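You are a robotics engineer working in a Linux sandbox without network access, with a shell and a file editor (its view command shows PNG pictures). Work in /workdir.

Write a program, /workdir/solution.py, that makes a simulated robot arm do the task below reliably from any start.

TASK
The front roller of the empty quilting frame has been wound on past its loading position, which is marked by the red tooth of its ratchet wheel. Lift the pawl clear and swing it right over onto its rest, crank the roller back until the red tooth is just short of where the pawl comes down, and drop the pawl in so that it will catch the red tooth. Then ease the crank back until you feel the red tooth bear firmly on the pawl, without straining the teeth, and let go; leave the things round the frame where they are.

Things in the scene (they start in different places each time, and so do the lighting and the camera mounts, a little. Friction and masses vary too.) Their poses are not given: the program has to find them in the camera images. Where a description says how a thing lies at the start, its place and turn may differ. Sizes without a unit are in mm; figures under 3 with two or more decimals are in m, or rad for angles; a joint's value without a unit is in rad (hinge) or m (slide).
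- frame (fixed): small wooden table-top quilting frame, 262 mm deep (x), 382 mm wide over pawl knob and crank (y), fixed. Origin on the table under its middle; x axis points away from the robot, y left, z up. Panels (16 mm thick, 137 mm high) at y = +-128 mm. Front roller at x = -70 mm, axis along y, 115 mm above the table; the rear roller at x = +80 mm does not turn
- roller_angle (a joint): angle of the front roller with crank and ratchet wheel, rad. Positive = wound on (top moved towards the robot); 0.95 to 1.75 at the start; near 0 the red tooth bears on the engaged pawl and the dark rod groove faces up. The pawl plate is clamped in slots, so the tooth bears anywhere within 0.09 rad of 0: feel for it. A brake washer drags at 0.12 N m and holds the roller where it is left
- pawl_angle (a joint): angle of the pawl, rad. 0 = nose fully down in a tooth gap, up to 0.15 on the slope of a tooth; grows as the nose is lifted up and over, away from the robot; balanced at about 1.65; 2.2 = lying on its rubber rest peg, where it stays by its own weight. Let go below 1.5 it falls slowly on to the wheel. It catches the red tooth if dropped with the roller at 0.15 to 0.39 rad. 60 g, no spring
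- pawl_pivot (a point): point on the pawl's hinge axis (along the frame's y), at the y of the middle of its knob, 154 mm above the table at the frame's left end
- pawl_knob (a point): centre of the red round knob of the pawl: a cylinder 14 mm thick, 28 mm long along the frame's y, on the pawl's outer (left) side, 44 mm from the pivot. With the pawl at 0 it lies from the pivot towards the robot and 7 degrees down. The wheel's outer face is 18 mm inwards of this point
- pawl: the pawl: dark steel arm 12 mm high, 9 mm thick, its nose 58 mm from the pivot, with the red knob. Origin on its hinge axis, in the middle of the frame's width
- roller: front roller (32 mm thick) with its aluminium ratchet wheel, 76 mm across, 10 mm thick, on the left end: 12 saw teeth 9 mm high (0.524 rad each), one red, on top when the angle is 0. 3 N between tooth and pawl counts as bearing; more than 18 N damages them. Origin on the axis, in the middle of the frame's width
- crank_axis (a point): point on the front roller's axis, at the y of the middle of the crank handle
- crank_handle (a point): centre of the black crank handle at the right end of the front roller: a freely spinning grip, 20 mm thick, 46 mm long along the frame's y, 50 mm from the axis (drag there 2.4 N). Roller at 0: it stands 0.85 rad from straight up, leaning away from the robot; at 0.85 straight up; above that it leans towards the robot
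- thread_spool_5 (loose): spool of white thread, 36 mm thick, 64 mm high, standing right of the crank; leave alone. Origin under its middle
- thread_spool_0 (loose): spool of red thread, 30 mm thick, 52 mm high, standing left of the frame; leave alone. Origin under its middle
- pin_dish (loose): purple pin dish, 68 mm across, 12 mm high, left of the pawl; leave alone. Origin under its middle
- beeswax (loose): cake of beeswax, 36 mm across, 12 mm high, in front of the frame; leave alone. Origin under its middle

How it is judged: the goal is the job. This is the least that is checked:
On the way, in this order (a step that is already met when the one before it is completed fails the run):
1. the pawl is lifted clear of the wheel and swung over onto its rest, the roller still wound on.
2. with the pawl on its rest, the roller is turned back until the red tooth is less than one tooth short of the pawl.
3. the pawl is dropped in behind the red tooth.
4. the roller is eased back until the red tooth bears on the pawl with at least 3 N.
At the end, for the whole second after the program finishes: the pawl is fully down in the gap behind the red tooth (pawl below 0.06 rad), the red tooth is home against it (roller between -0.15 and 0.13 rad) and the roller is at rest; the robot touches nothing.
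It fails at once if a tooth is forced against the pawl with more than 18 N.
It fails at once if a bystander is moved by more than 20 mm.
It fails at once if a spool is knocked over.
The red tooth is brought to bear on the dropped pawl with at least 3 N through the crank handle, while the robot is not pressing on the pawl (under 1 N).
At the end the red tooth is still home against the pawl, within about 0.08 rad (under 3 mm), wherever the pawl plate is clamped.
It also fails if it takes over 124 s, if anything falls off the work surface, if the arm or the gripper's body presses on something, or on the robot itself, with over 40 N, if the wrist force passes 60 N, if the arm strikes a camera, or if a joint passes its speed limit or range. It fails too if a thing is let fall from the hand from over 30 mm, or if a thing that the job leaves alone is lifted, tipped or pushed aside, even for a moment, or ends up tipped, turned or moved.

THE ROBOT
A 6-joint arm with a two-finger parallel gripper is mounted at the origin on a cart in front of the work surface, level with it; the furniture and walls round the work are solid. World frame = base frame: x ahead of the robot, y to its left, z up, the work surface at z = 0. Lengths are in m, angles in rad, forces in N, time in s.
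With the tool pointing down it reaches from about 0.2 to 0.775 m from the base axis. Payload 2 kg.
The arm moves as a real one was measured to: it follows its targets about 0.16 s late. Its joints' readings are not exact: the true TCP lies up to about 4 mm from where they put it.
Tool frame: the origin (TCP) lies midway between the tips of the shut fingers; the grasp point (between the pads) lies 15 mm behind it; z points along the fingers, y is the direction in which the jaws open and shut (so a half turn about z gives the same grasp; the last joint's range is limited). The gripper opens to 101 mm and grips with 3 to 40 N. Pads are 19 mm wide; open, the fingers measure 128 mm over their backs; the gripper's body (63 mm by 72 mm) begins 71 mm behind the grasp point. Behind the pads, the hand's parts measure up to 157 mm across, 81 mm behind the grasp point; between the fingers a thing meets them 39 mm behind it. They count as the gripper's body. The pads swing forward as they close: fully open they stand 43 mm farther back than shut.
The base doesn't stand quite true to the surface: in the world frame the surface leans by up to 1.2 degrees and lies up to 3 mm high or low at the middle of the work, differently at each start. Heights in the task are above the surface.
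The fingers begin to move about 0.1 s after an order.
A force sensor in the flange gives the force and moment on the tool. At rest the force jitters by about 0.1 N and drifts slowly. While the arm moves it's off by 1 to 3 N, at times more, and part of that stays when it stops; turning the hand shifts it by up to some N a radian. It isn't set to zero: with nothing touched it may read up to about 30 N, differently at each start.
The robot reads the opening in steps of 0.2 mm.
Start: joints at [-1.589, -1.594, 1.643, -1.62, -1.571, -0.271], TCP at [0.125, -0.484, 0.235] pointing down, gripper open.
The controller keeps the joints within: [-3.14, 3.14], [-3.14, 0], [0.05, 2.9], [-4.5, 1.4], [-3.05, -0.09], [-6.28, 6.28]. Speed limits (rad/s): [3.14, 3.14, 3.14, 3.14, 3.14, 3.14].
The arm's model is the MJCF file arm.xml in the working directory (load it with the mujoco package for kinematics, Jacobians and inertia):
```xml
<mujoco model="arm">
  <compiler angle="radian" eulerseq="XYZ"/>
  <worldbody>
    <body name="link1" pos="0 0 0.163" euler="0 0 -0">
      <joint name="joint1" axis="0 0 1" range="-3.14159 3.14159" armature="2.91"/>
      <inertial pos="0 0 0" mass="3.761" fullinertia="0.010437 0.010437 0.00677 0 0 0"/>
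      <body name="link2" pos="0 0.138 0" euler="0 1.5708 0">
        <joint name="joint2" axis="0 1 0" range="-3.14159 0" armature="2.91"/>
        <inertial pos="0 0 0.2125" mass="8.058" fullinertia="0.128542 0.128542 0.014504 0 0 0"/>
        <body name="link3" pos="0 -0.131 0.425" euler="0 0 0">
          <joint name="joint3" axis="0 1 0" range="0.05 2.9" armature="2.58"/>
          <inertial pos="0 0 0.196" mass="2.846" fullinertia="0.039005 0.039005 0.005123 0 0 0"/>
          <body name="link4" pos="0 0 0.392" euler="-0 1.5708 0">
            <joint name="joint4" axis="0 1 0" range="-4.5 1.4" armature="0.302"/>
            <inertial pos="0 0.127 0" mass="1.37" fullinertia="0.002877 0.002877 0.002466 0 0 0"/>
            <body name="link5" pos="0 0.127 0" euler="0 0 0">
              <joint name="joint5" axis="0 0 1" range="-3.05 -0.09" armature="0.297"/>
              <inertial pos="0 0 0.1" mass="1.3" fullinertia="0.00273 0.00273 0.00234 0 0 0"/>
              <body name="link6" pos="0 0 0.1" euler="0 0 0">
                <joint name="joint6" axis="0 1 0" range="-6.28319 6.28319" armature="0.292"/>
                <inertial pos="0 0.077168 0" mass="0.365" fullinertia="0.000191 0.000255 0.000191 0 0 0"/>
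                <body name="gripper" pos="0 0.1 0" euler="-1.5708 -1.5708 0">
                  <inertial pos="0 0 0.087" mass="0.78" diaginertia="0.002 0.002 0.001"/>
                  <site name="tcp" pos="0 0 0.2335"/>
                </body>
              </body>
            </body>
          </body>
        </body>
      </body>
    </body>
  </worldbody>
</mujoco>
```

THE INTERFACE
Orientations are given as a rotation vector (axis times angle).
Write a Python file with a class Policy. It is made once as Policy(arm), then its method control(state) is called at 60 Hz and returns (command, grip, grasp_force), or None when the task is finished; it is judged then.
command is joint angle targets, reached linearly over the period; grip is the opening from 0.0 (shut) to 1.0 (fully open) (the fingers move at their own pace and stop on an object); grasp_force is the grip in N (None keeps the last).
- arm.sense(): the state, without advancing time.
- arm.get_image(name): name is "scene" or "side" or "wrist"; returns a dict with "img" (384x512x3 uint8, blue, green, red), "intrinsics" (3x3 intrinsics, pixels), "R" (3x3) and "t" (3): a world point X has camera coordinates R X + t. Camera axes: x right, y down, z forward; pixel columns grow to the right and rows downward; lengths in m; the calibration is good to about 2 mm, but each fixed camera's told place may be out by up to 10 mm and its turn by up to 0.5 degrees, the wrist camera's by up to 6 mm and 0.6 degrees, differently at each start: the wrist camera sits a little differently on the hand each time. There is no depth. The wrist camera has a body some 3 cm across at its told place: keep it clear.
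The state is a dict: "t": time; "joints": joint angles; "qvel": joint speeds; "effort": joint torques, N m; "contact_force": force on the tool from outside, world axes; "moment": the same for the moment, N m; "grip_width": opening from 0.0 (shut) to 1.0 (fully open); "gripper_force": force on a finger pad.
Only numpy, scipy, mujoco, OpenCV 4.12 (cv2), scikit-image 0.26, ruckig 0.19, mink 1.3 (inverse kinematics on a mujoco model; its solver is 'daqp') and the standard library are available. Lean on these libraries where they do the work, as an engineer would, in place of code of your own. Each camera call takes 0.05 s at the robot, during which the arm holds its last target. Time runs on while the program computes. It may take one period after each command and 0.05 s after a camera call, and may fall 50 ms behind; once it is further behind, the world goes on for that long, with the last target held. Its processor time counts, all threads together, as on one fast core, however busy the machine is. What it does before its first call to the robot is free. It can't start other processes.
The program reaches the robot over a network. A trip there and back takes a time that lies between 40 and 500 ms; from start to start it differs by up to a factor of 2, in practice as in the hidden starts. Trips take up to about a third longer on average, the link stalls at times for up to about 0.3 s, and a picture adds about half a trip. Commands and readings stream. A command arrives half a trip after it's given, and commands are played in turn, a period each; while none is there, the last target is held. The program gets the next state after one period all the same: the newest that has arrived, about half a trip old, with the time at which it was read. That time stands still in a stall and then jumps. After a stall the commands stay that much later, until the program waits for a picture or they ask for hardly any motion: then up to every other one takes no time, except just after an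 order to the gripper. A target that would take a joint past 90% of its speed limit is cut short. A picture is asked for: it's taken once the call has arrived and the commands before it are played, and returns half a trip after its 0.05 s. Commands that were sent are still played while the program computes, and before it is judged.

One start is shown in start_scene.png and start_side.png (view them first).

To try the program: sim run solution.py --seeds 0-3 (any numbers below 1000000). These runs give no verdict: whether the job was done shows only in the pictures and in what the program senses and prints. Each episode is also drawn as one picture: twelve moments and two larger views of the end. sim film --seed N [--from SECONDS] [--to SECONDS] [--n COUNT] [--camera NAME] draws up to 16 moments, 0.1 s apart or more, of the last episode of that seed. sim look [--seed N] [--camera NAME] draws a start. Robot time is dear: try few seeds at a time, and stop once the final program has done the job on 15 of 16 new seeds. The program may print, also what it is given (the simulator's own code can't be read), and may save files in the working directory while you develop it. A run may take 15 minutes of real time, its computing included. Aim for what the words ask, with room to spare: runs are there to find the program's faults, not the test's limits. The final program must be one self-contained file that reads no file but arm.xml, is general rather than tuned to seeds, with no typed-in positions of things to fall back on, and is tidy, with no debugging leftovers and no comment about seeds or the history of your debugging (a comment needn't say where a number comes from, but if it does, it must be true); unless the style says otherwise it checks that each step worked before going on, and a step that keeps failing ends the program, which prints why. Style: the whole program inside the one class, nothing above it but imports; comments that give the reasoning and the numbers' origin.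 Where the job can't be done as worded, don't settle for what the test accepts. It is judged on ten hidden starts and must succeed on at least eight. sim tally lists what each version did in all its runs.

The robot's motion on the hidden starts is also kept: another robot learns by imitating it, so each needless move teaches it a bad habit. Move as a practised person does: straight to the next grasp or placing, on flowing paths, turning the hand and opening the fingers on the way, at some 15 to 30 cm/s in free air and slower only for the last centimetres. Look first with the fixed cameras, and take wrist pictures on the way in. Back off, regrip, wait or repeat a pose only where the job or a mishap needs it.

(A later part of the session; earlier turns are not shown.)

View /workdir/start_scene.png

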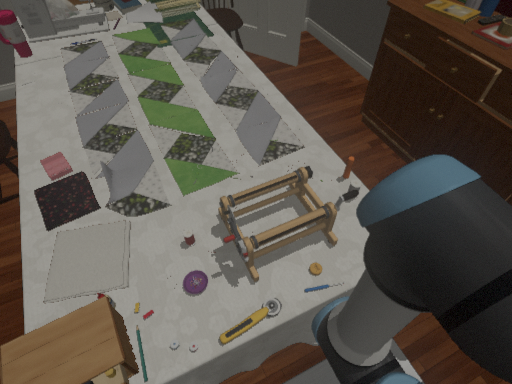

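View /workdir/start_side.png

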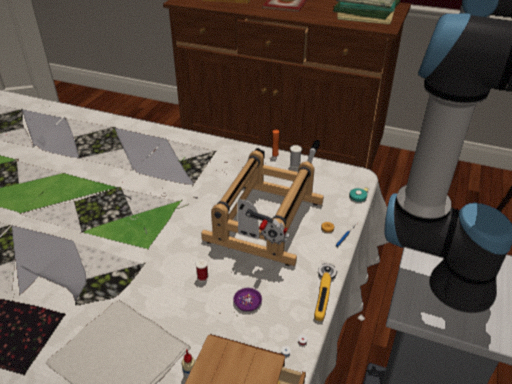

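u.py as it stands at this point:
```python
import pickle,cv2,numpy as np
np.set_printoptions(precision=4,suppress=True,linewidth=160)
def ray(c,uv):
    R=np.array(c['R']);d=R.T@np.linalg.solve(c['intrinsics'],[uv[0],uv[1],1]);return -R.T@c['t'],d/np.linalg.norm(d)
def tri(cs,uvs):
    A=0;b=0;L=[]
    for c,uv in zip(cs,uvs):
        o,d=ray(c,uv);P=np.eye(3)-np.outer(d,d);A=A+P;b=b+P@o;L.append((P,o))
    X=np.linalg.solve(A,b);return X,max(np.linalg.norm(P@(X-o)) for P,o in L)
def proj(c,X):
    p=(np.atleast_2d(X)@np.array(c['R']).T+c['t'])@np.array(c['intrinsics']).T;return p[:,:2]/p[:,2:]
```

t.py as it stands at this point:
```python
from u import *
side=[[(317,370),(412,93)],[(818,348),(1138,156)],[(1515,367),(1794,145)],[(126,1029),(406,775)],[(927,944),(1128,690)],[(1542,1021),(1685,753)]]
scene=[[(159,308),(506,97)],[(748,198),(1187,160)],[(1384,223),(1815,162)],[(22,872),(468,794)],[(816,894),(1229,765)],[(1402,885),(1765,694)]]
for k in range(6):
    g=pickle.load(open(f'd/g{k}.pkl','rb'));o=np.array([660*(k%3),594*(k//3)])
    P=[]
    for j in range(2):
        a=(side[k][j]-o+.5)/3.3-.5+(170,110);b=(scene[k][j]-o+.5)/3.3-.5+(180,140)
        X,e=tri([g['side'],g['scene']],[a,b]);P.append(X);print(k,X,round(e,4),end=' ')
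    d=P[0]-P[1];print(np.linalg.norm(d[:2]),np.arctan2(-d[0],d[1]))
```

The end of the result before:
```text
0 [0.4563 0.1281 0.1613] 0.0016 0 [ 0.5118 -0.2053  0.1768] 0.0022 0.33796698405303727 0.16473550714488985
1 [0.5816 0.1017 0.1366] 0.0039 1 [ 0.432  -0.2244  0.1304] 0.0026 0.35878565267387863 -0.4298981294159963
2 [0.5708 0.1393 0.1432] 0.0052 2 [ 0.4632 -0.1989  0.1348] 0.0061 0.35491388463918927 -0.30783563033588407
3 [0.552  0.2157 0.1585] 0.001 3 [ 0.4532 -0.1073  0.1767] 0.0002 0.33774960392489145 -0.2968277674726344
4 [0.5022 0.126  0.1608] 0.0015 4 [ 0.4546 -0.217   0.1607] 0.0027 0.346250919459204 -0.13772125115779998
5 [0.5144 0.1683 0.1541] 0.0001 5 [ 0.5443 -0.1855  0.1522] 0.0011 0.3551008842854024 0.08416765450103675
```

```bash
cd /workdir; cat > ex1.py <<'E'
import numpy as np, pickle, mujoco, mink
from scipy.spatial.transform import Rotation as Rot, Slerp
class Policy:
    def __init__(s, arm):
        s.arm=arm; s.m=mujoco.MjModel.from_xml_path('arm.xml'); s.c=mink.Configuration(s.m)
        s.task=mink.FrameTask('tcp','site',1.,0.3,lm_damping=1e-6); s.g=s.run(); s.log=[]; s.grip=1.
    def control(s,st):
        s.st=st; s.log.append(st); return next(s.g,None)
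    def ik(s,p,R):
        s.task.set_target(mink.SE3.from_rotation_and_translation(mink.SO3.from_matrix(R.as_matrix()),p))
        for _ in range(2): s.c.integrate_inplace(mink.solve_ik(s.c,[s.task],1.,'daqp',1e-8),1.)
        return s.c.q.copy()
    def move(s,p,R,T):
        p=np.array(p);sl=Slerp([0,1],Rot.concatenate([s.R,R]));p0=s.p
        for u in np.linspace(0,1,int(T*60))[1:]:
            u=min(1,u**3*(10-15*u+6*u*u)); yield s.ik(p0+(p-p0)*u,sl(u)),s.grip,10
        s.p,s.R=p,R
        for _ in range(20): yield s.c.q.copy(),s.grip,10
    def run(s):
        s.c.update(s.st['joints']);T=s.c.get_transform_frame_to_world('tcp','site');s.p=T.translation();s.R=Rot.from_matrix(T.rotation().as_matrix())
        print(s.R.as_matrix())
        out=[s.arm.get_image(n) for n in('scene','side','wrist')]
        yaw=0.0
        D=Rot.from_matrix(np.array([[0,-1,0],[-1,0,0],[0,0,-1.]]))
        if (D.inv()*s.R).magnitude()>1.6: D=D*Rot.from_rotvec([0,0,np.pi])
        Z=lambda a:Rot.from_rotvec([0,0,a]);X=lambda a:Rot.from_rotvec([a,0,0]);Y=lambda a:Rot.from_rotvec([0,a,0])
        for p,R,T in [([.48,-.2,.27],D,2.5),([.5,.05,.33],D,1.5),([.5,.13,.24],D,1.),([.5,.13,.26],Z(1.57)*D,1.7),([.5,.13,.24],Z(3.1)*D,1.7),([.5,.15,.24],X(-.7)*Z(3.1)*D,1.5),([.5,-.1,.3],Z(3.1)*D,2)]:
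            yield from s.move(p,R,T)
            out.append(s.arm.get_image('wrist'))
        for g in(.6,.4,.2,0):
            s.grip=g
            for _ in range(45): yield s.c.q.copy(),s.grip,10
            out.append(s.arm.get_image('wrist'))
        pickle.dump((out,s.log),open('d/e1.pkl','wb'))
E
sim run ex1.py --seeds 5; cat > t.py <<'E'
from u import *
o,l=pickle.load(open('d/e1.pkl','rb'))
I=[cv2.resize(c['img'],None,fx=2,fy=2,interpolation=cv2.INTER_CUBIC) for c in o[2:]]
for k in range(3): cv2.imwrite(f'pics/e{k}.png',np.vstack([np.hstack(I[4*k:4*k+2]),np.hstack(I[4*k+2:4*k+4])]))
E
python t.py
```

View /workdir/pics/e0.png

View /workdir/pics/e1.png

View /workdir/pics/e2.png

```text
seed 5: ran (23.83 s)
  peaks (forces smoothed over 0.04 s; joint_speed as a share of its limit): {'wrist_N': 0.74, 'joint_speed': 0.54}
  printed:
    [[ 2.50131432e-01 -9.68211891e-01 -7.38301860e-06]
     [-9.68211891e-01 -2.50131432e-01 -9.17622021e-06]
     [ 7.03780051e-06  9.44358750e-06 -1.00000000e+00]]
seed 5 drawn, picture: /workdir/pics/film_7_5.png
1 run
```

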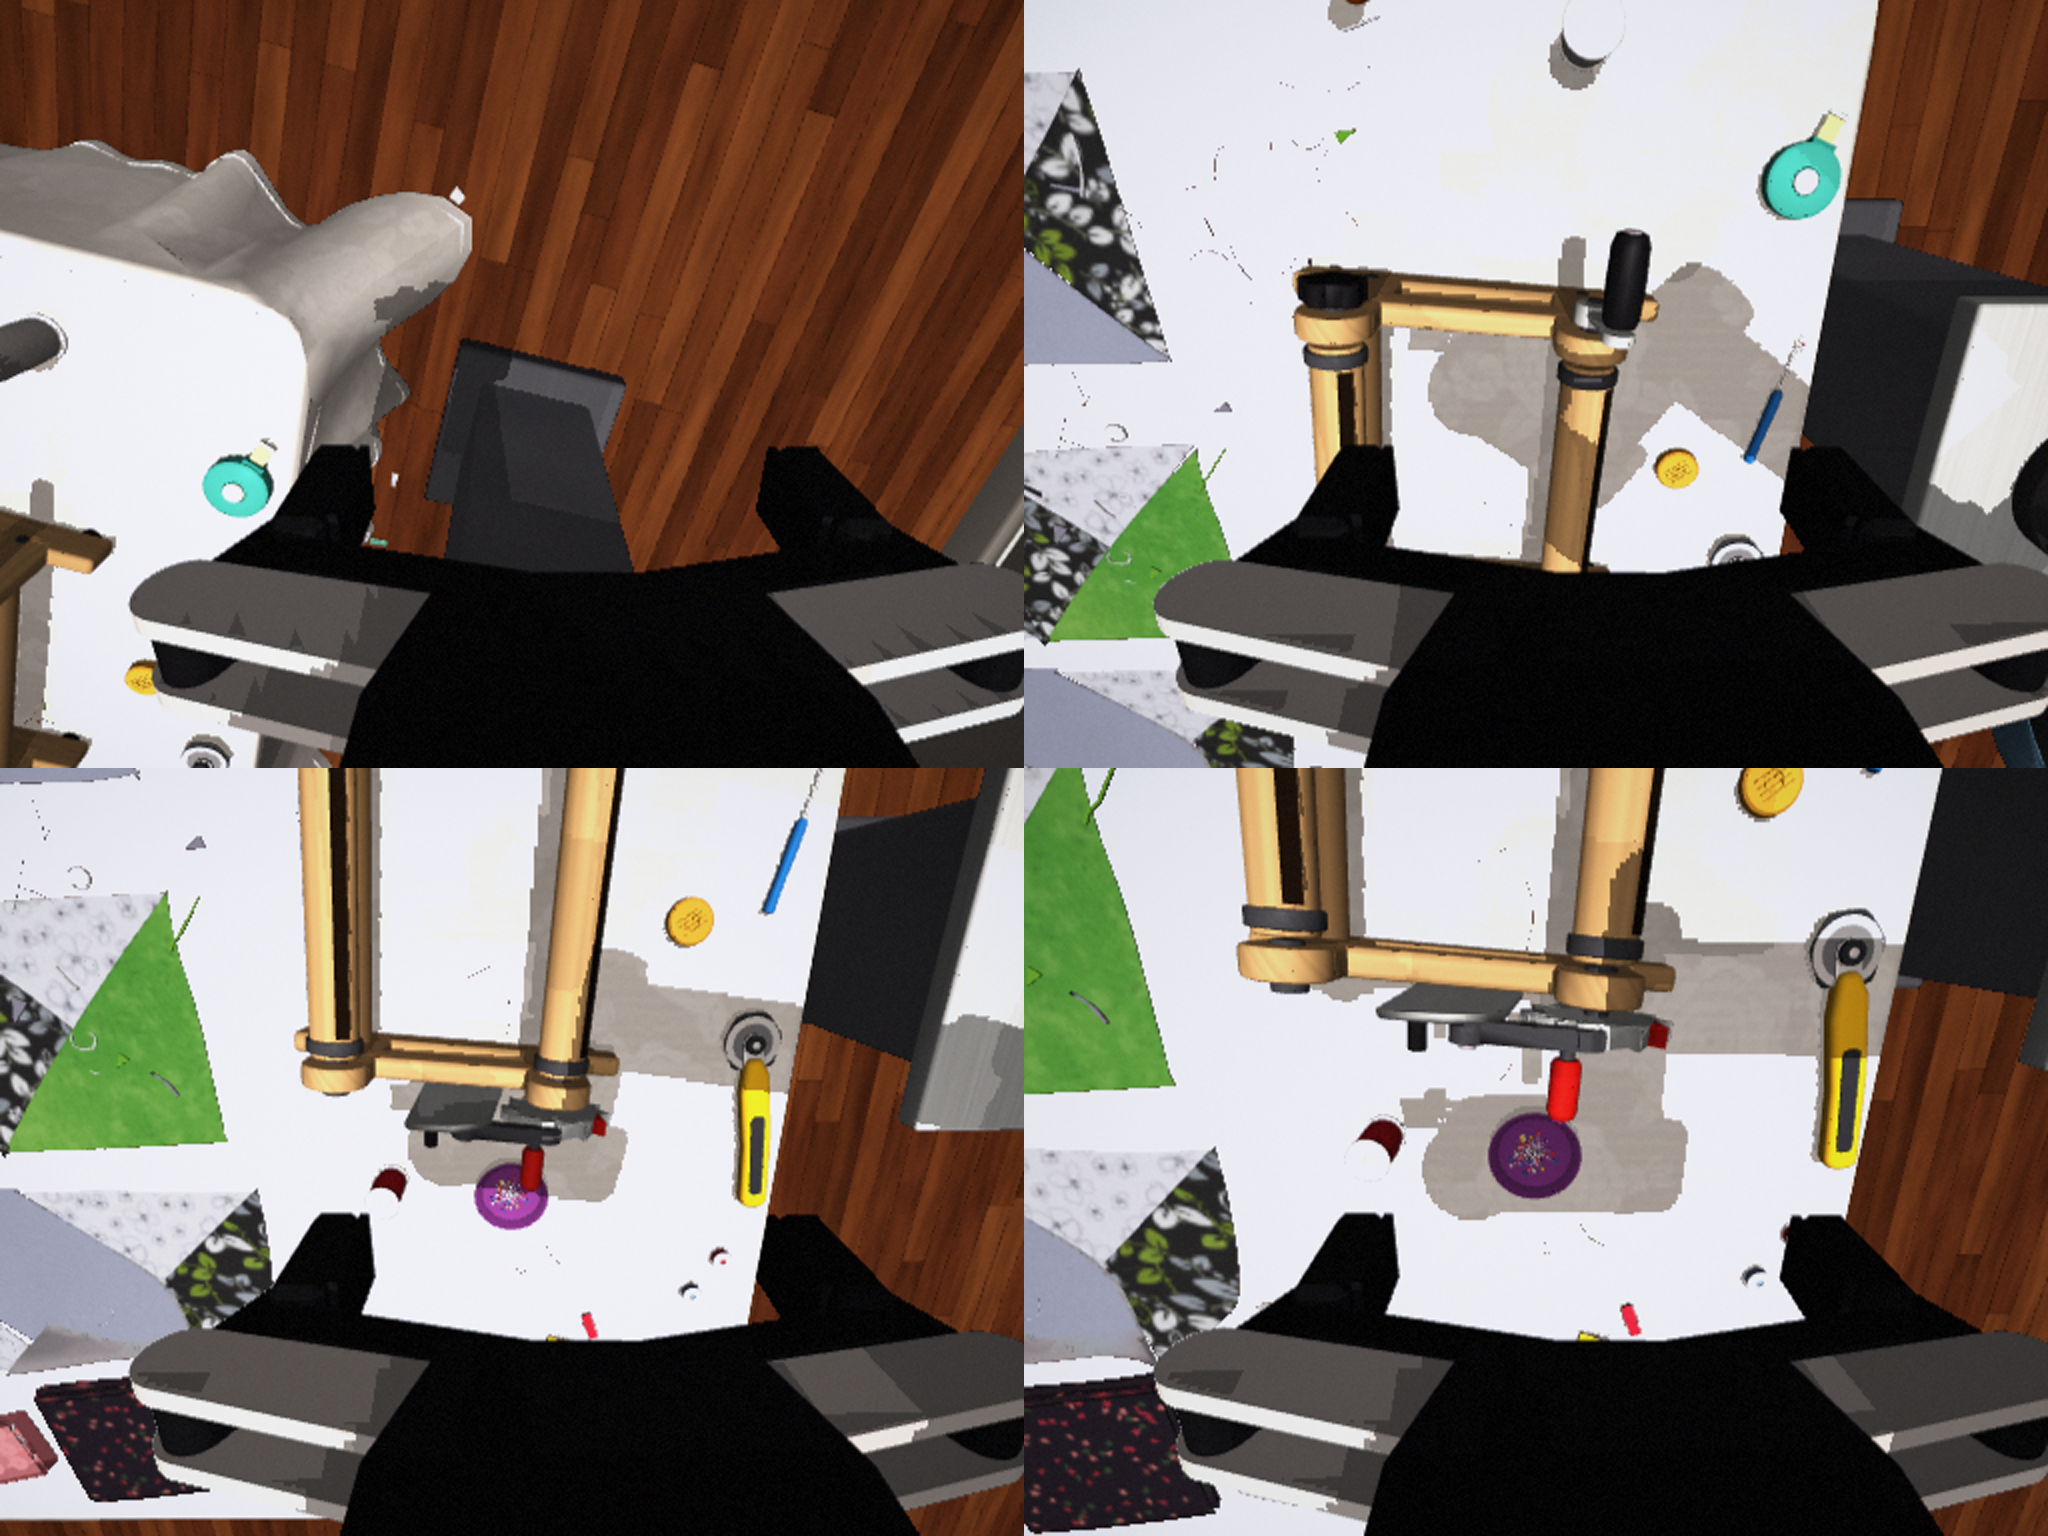

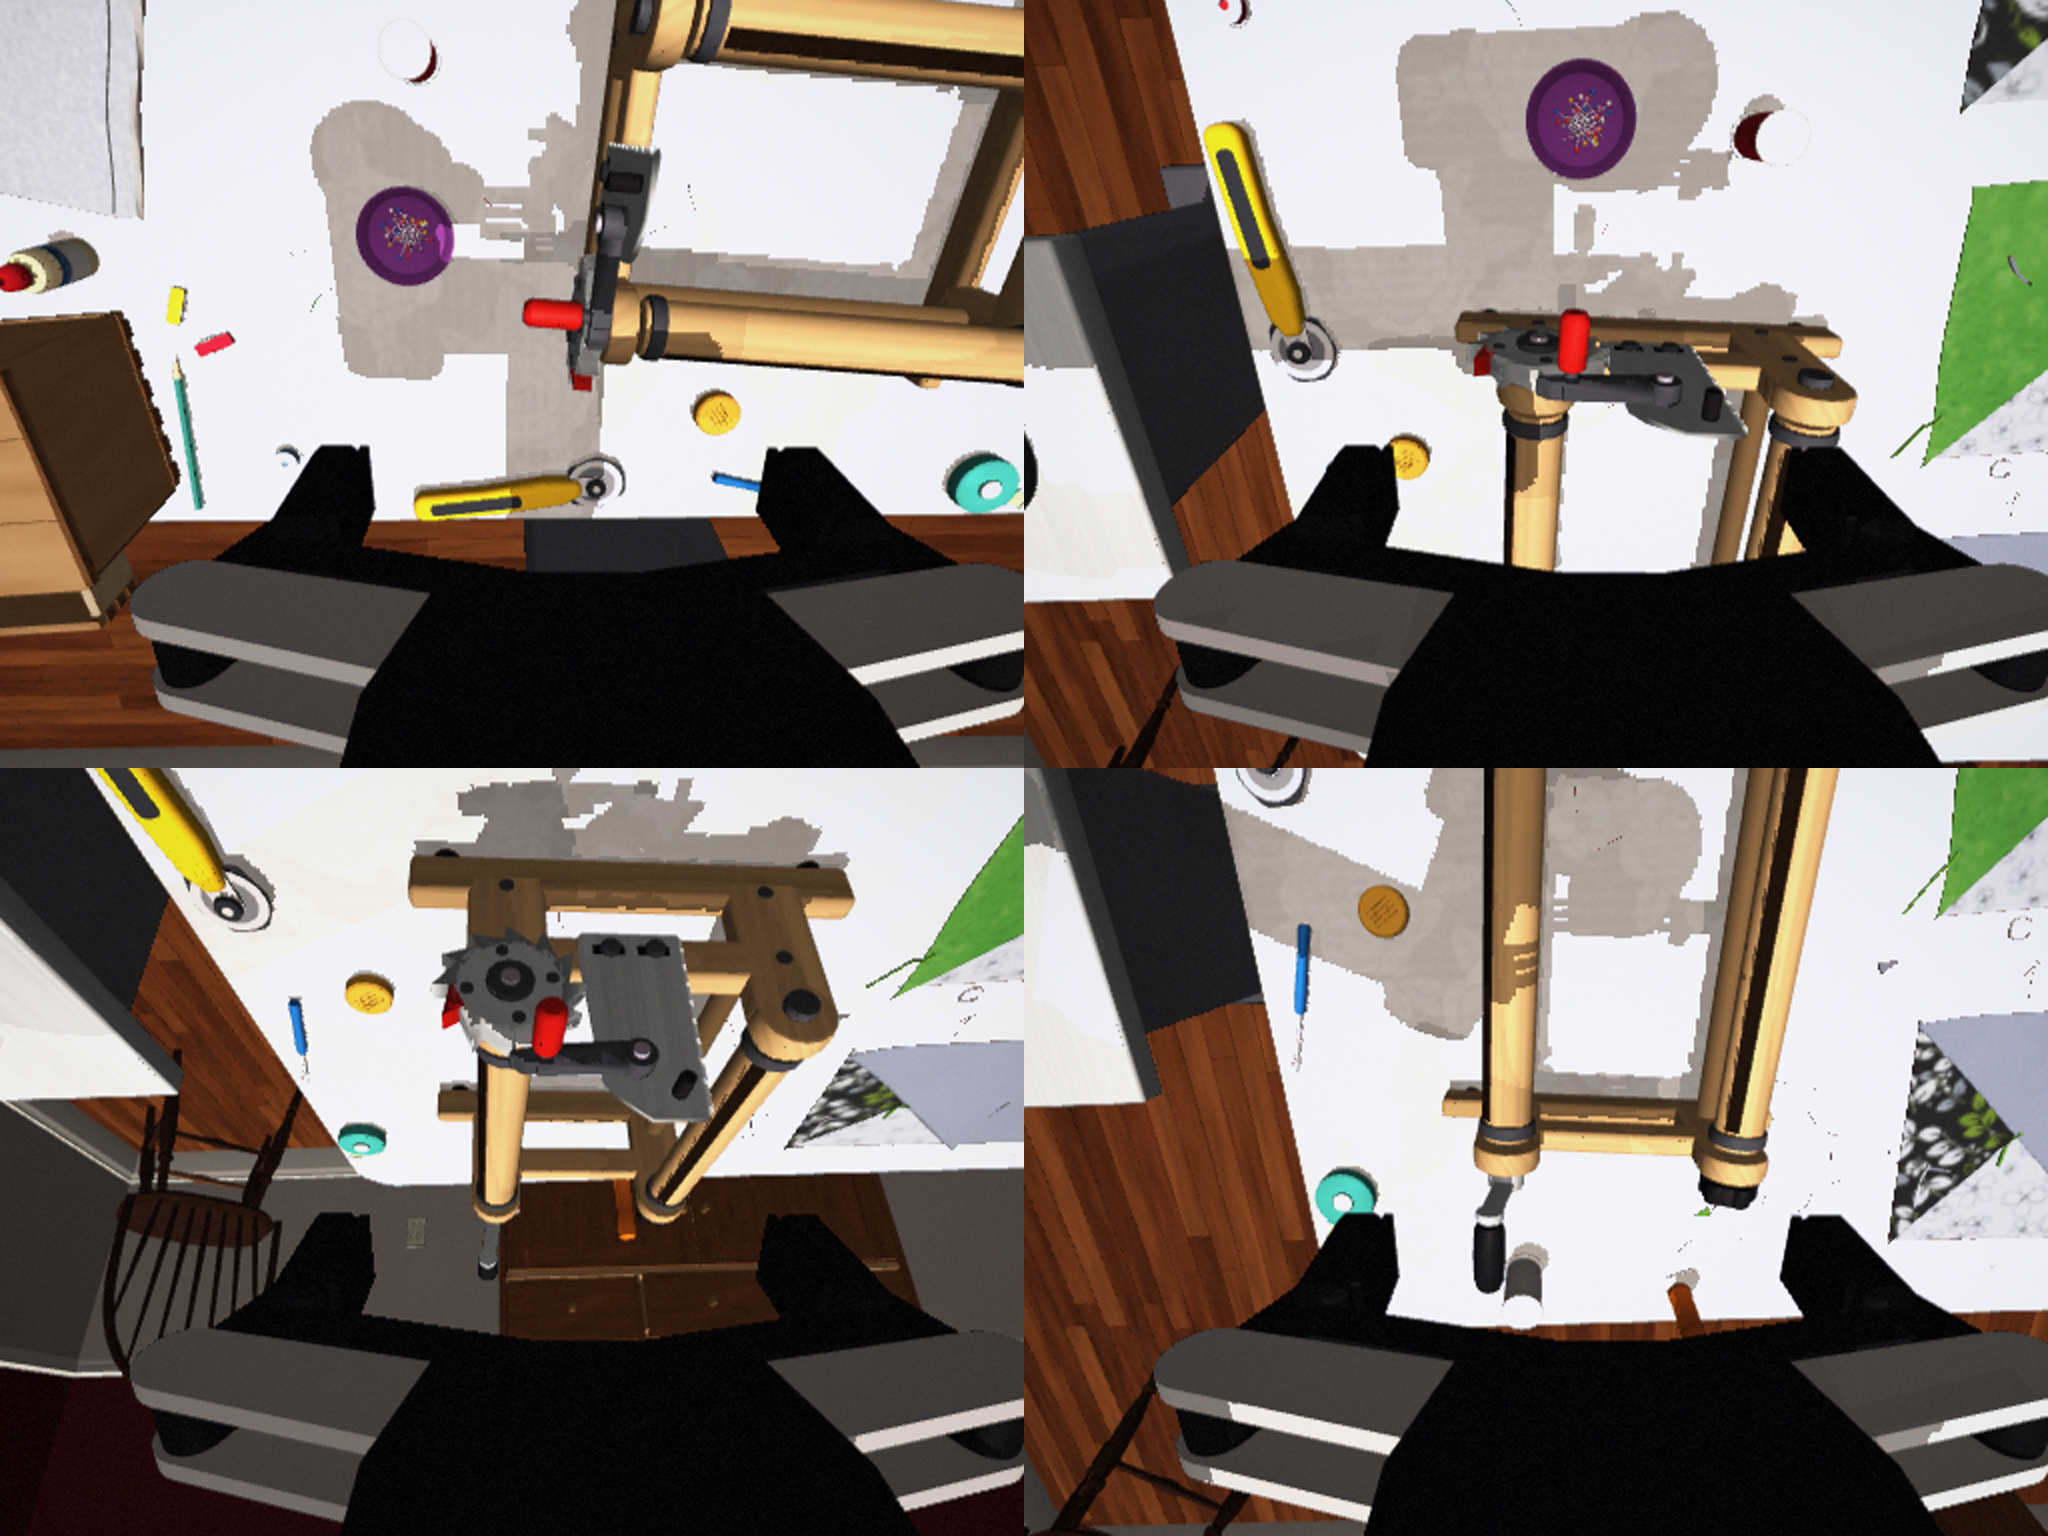

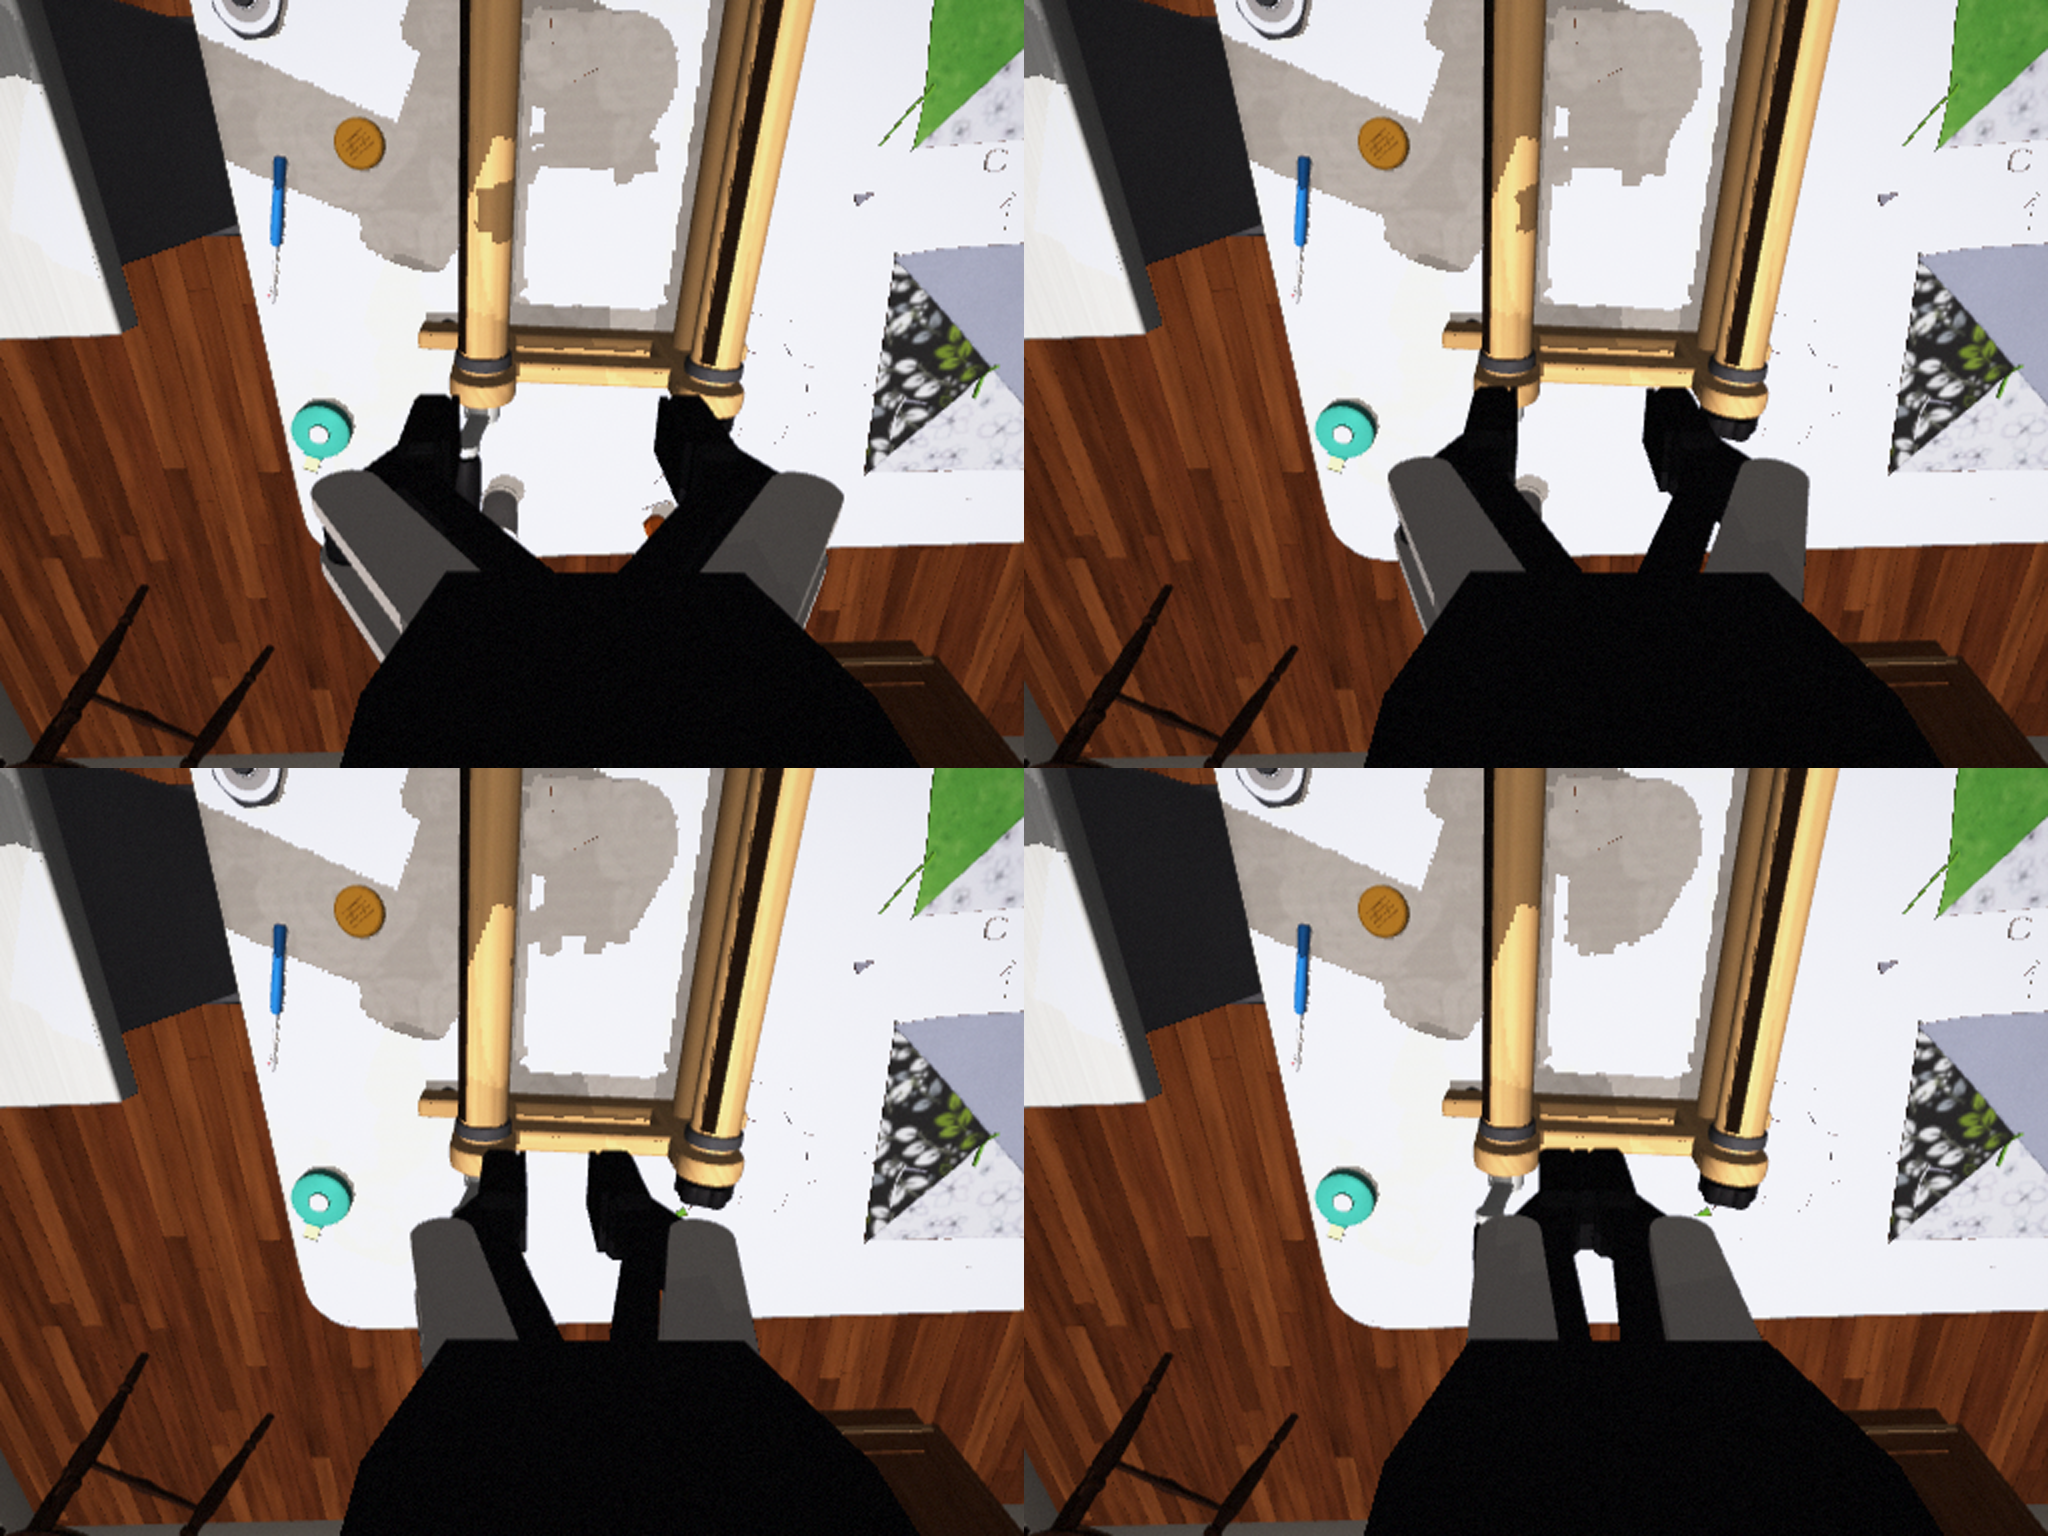

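```bash
cd /workdir; cat > t.py <<'E'
from u import *
from scipy.optimize import least_squares
from scipy.spatial.transform import Rotation as Rot
o,l=pickle.load(open('d/e1.pkl','rb'))
T=[]
for k,(x,y) in {3:(290,140),5:(260,140),6:(290,150),7:(280,190),8:(280,120),9:(240,210)}.items():
    T.append(cv2.resize(o[k]['img'][y-55:y+55,x-70:x+70],None,fx=5,fy=5,interpolation=cv2.INTER_CUBIC))
cv2.imwrite('pics/a.png',np.vstack([np.hstack(T[:3]),np.hstack(T[3:])]))
T=[cv2.resize(o[k]['img'][210:285,x:x+70],None,fx=10,fy=10,interpolation=cv2.INTER_NEAREST) for k,x in ((5,135),(5,365))]
cv2.imwrite('pics/b.png',np.hstack(T))
t=np.array([s['t'] for s in l]);print(np.unique(np.round(np.diff(t),3),return_counts=True))
import mujoco
m=mujoco.MjModel.from_xml_path('arm.xml');d=mujoco.MjData(m);d.qpos[:]=l[0]['joints'];mujoco.mj_kinematics(m,d)
R=d.site_xmat[0].reshape(3,3);c=o[2];print(R.T@(-np.array(c['R']).T@c['t']-d.site_xpos[0]),c['R']@R, c.keys())
print([ (round(s['t'],2),round(s['grip_width'],3)) for s in l[-185::5]])
F=np.array([s['contact_force'] for s in l]);print(F[::40])
E
python t.py; python -c "import matplotlib"
```

View /workdir/pics/a.png

View /workdir/pics/b.png

```text
(array([0.   , 0.008, 0.017, 0.025, 0.092, 0.392, 0.4  , 0.408, 0.417, 1.05 ]), array([  4,  83, 846,  82,   1,   1,   3,   4,   2,   1]))
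[ 0.0847 -0.0135 -0.1742] [[ 0.0004  1.      0.0003]
 [-0.9241  0.0005 -0.382 ]
 [-0.382  -0.0001  0.9241]] dict_keys(['img', 'intrinsics', 'R', 't'])
[(17.43, 1.0), (17.88, 1.0), (17.98, 1.0), (18.06, 1.0), (18.14, 1.0), (18.23, 0.99), (18.31, 0.933), (18.39, 0.852), (18.48, 0.749), (18.56, 0.625), (19.02, 0.599), (19.11, 0.599), (19.19, 0.599), (19.27, 0.599), (19.36, 0.579), (19.44, 0.478), (19.52, 0.401), (19.61, 0.401), (19.69, 0.401), (20.17, 0.401), (20.25, 0.401), (20.33, 0.401), (20.42, 0.401), (20.5, 0.37), (20.58, 0.267), (20.67, 0.2), (20.75, 0.2), (20.83, 0.2), (21.31, 0.2), (21.39, 0.2), (21.48, 0.2), (21.56, 0.2), (21.64, 0.17), (21.73, 0.067), (21.81, 0.0), (21.89, -0.0), (21.98, -0.0)]
[[  1.0416  -5.8123  -1.1712]
 [  0.23    -6.4473  -1.5549]
 [  0.5848  -6.2844  -0.4717]
 [  2.2421  -5.8453  -1.6138]
 [  2.2309  -5.6567  -1.1614]
 [  1.3846  -6.8501  -1.4913]
 [  2.1301  -6.3253  -1.6546]
 [  2.139   -5.92    -1.2411]
 [  1.2545  -6.2452  -0.4552]
 [  1.7369  -5.8696  -1.2001]
 [  2.1457  -6.1426  -1.1568]
 [ -0.9122  -8.1248  -1.7654]
 [ -0.8562  -9.2562  -1.7603]
 [ -1.1404  -9.3048  -1.3139]
 [  1.2242 -12.0367  -1.0204]
 [  2.233  -12.4306  -0.6219]
 [  2.3758 -12.7423  -0.8822]
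 [  2.5853  -8.7771  -0.3414]
 [  2.0858  -7.9281  -0.5223]
 [  2.2935  -6.9194  -0.8824]
 [  2.9496 -10.5758  -0.3344]
 [  2.3583 -12.6363  -0.9818]
 [  2.2763 -12.4321  -1.4157]
 [  2.5954 -12.5003  -1.59  ]
 [  2.4524 -12.4612  -1.5719]
 [  2.5039 -12.5738  -1.7832]]
Traceback (most recent call last):
  File "<string>", line 1, in <module>
    import matplotlib
ModuleNotFoundError: No module named 'matplotlib'
```

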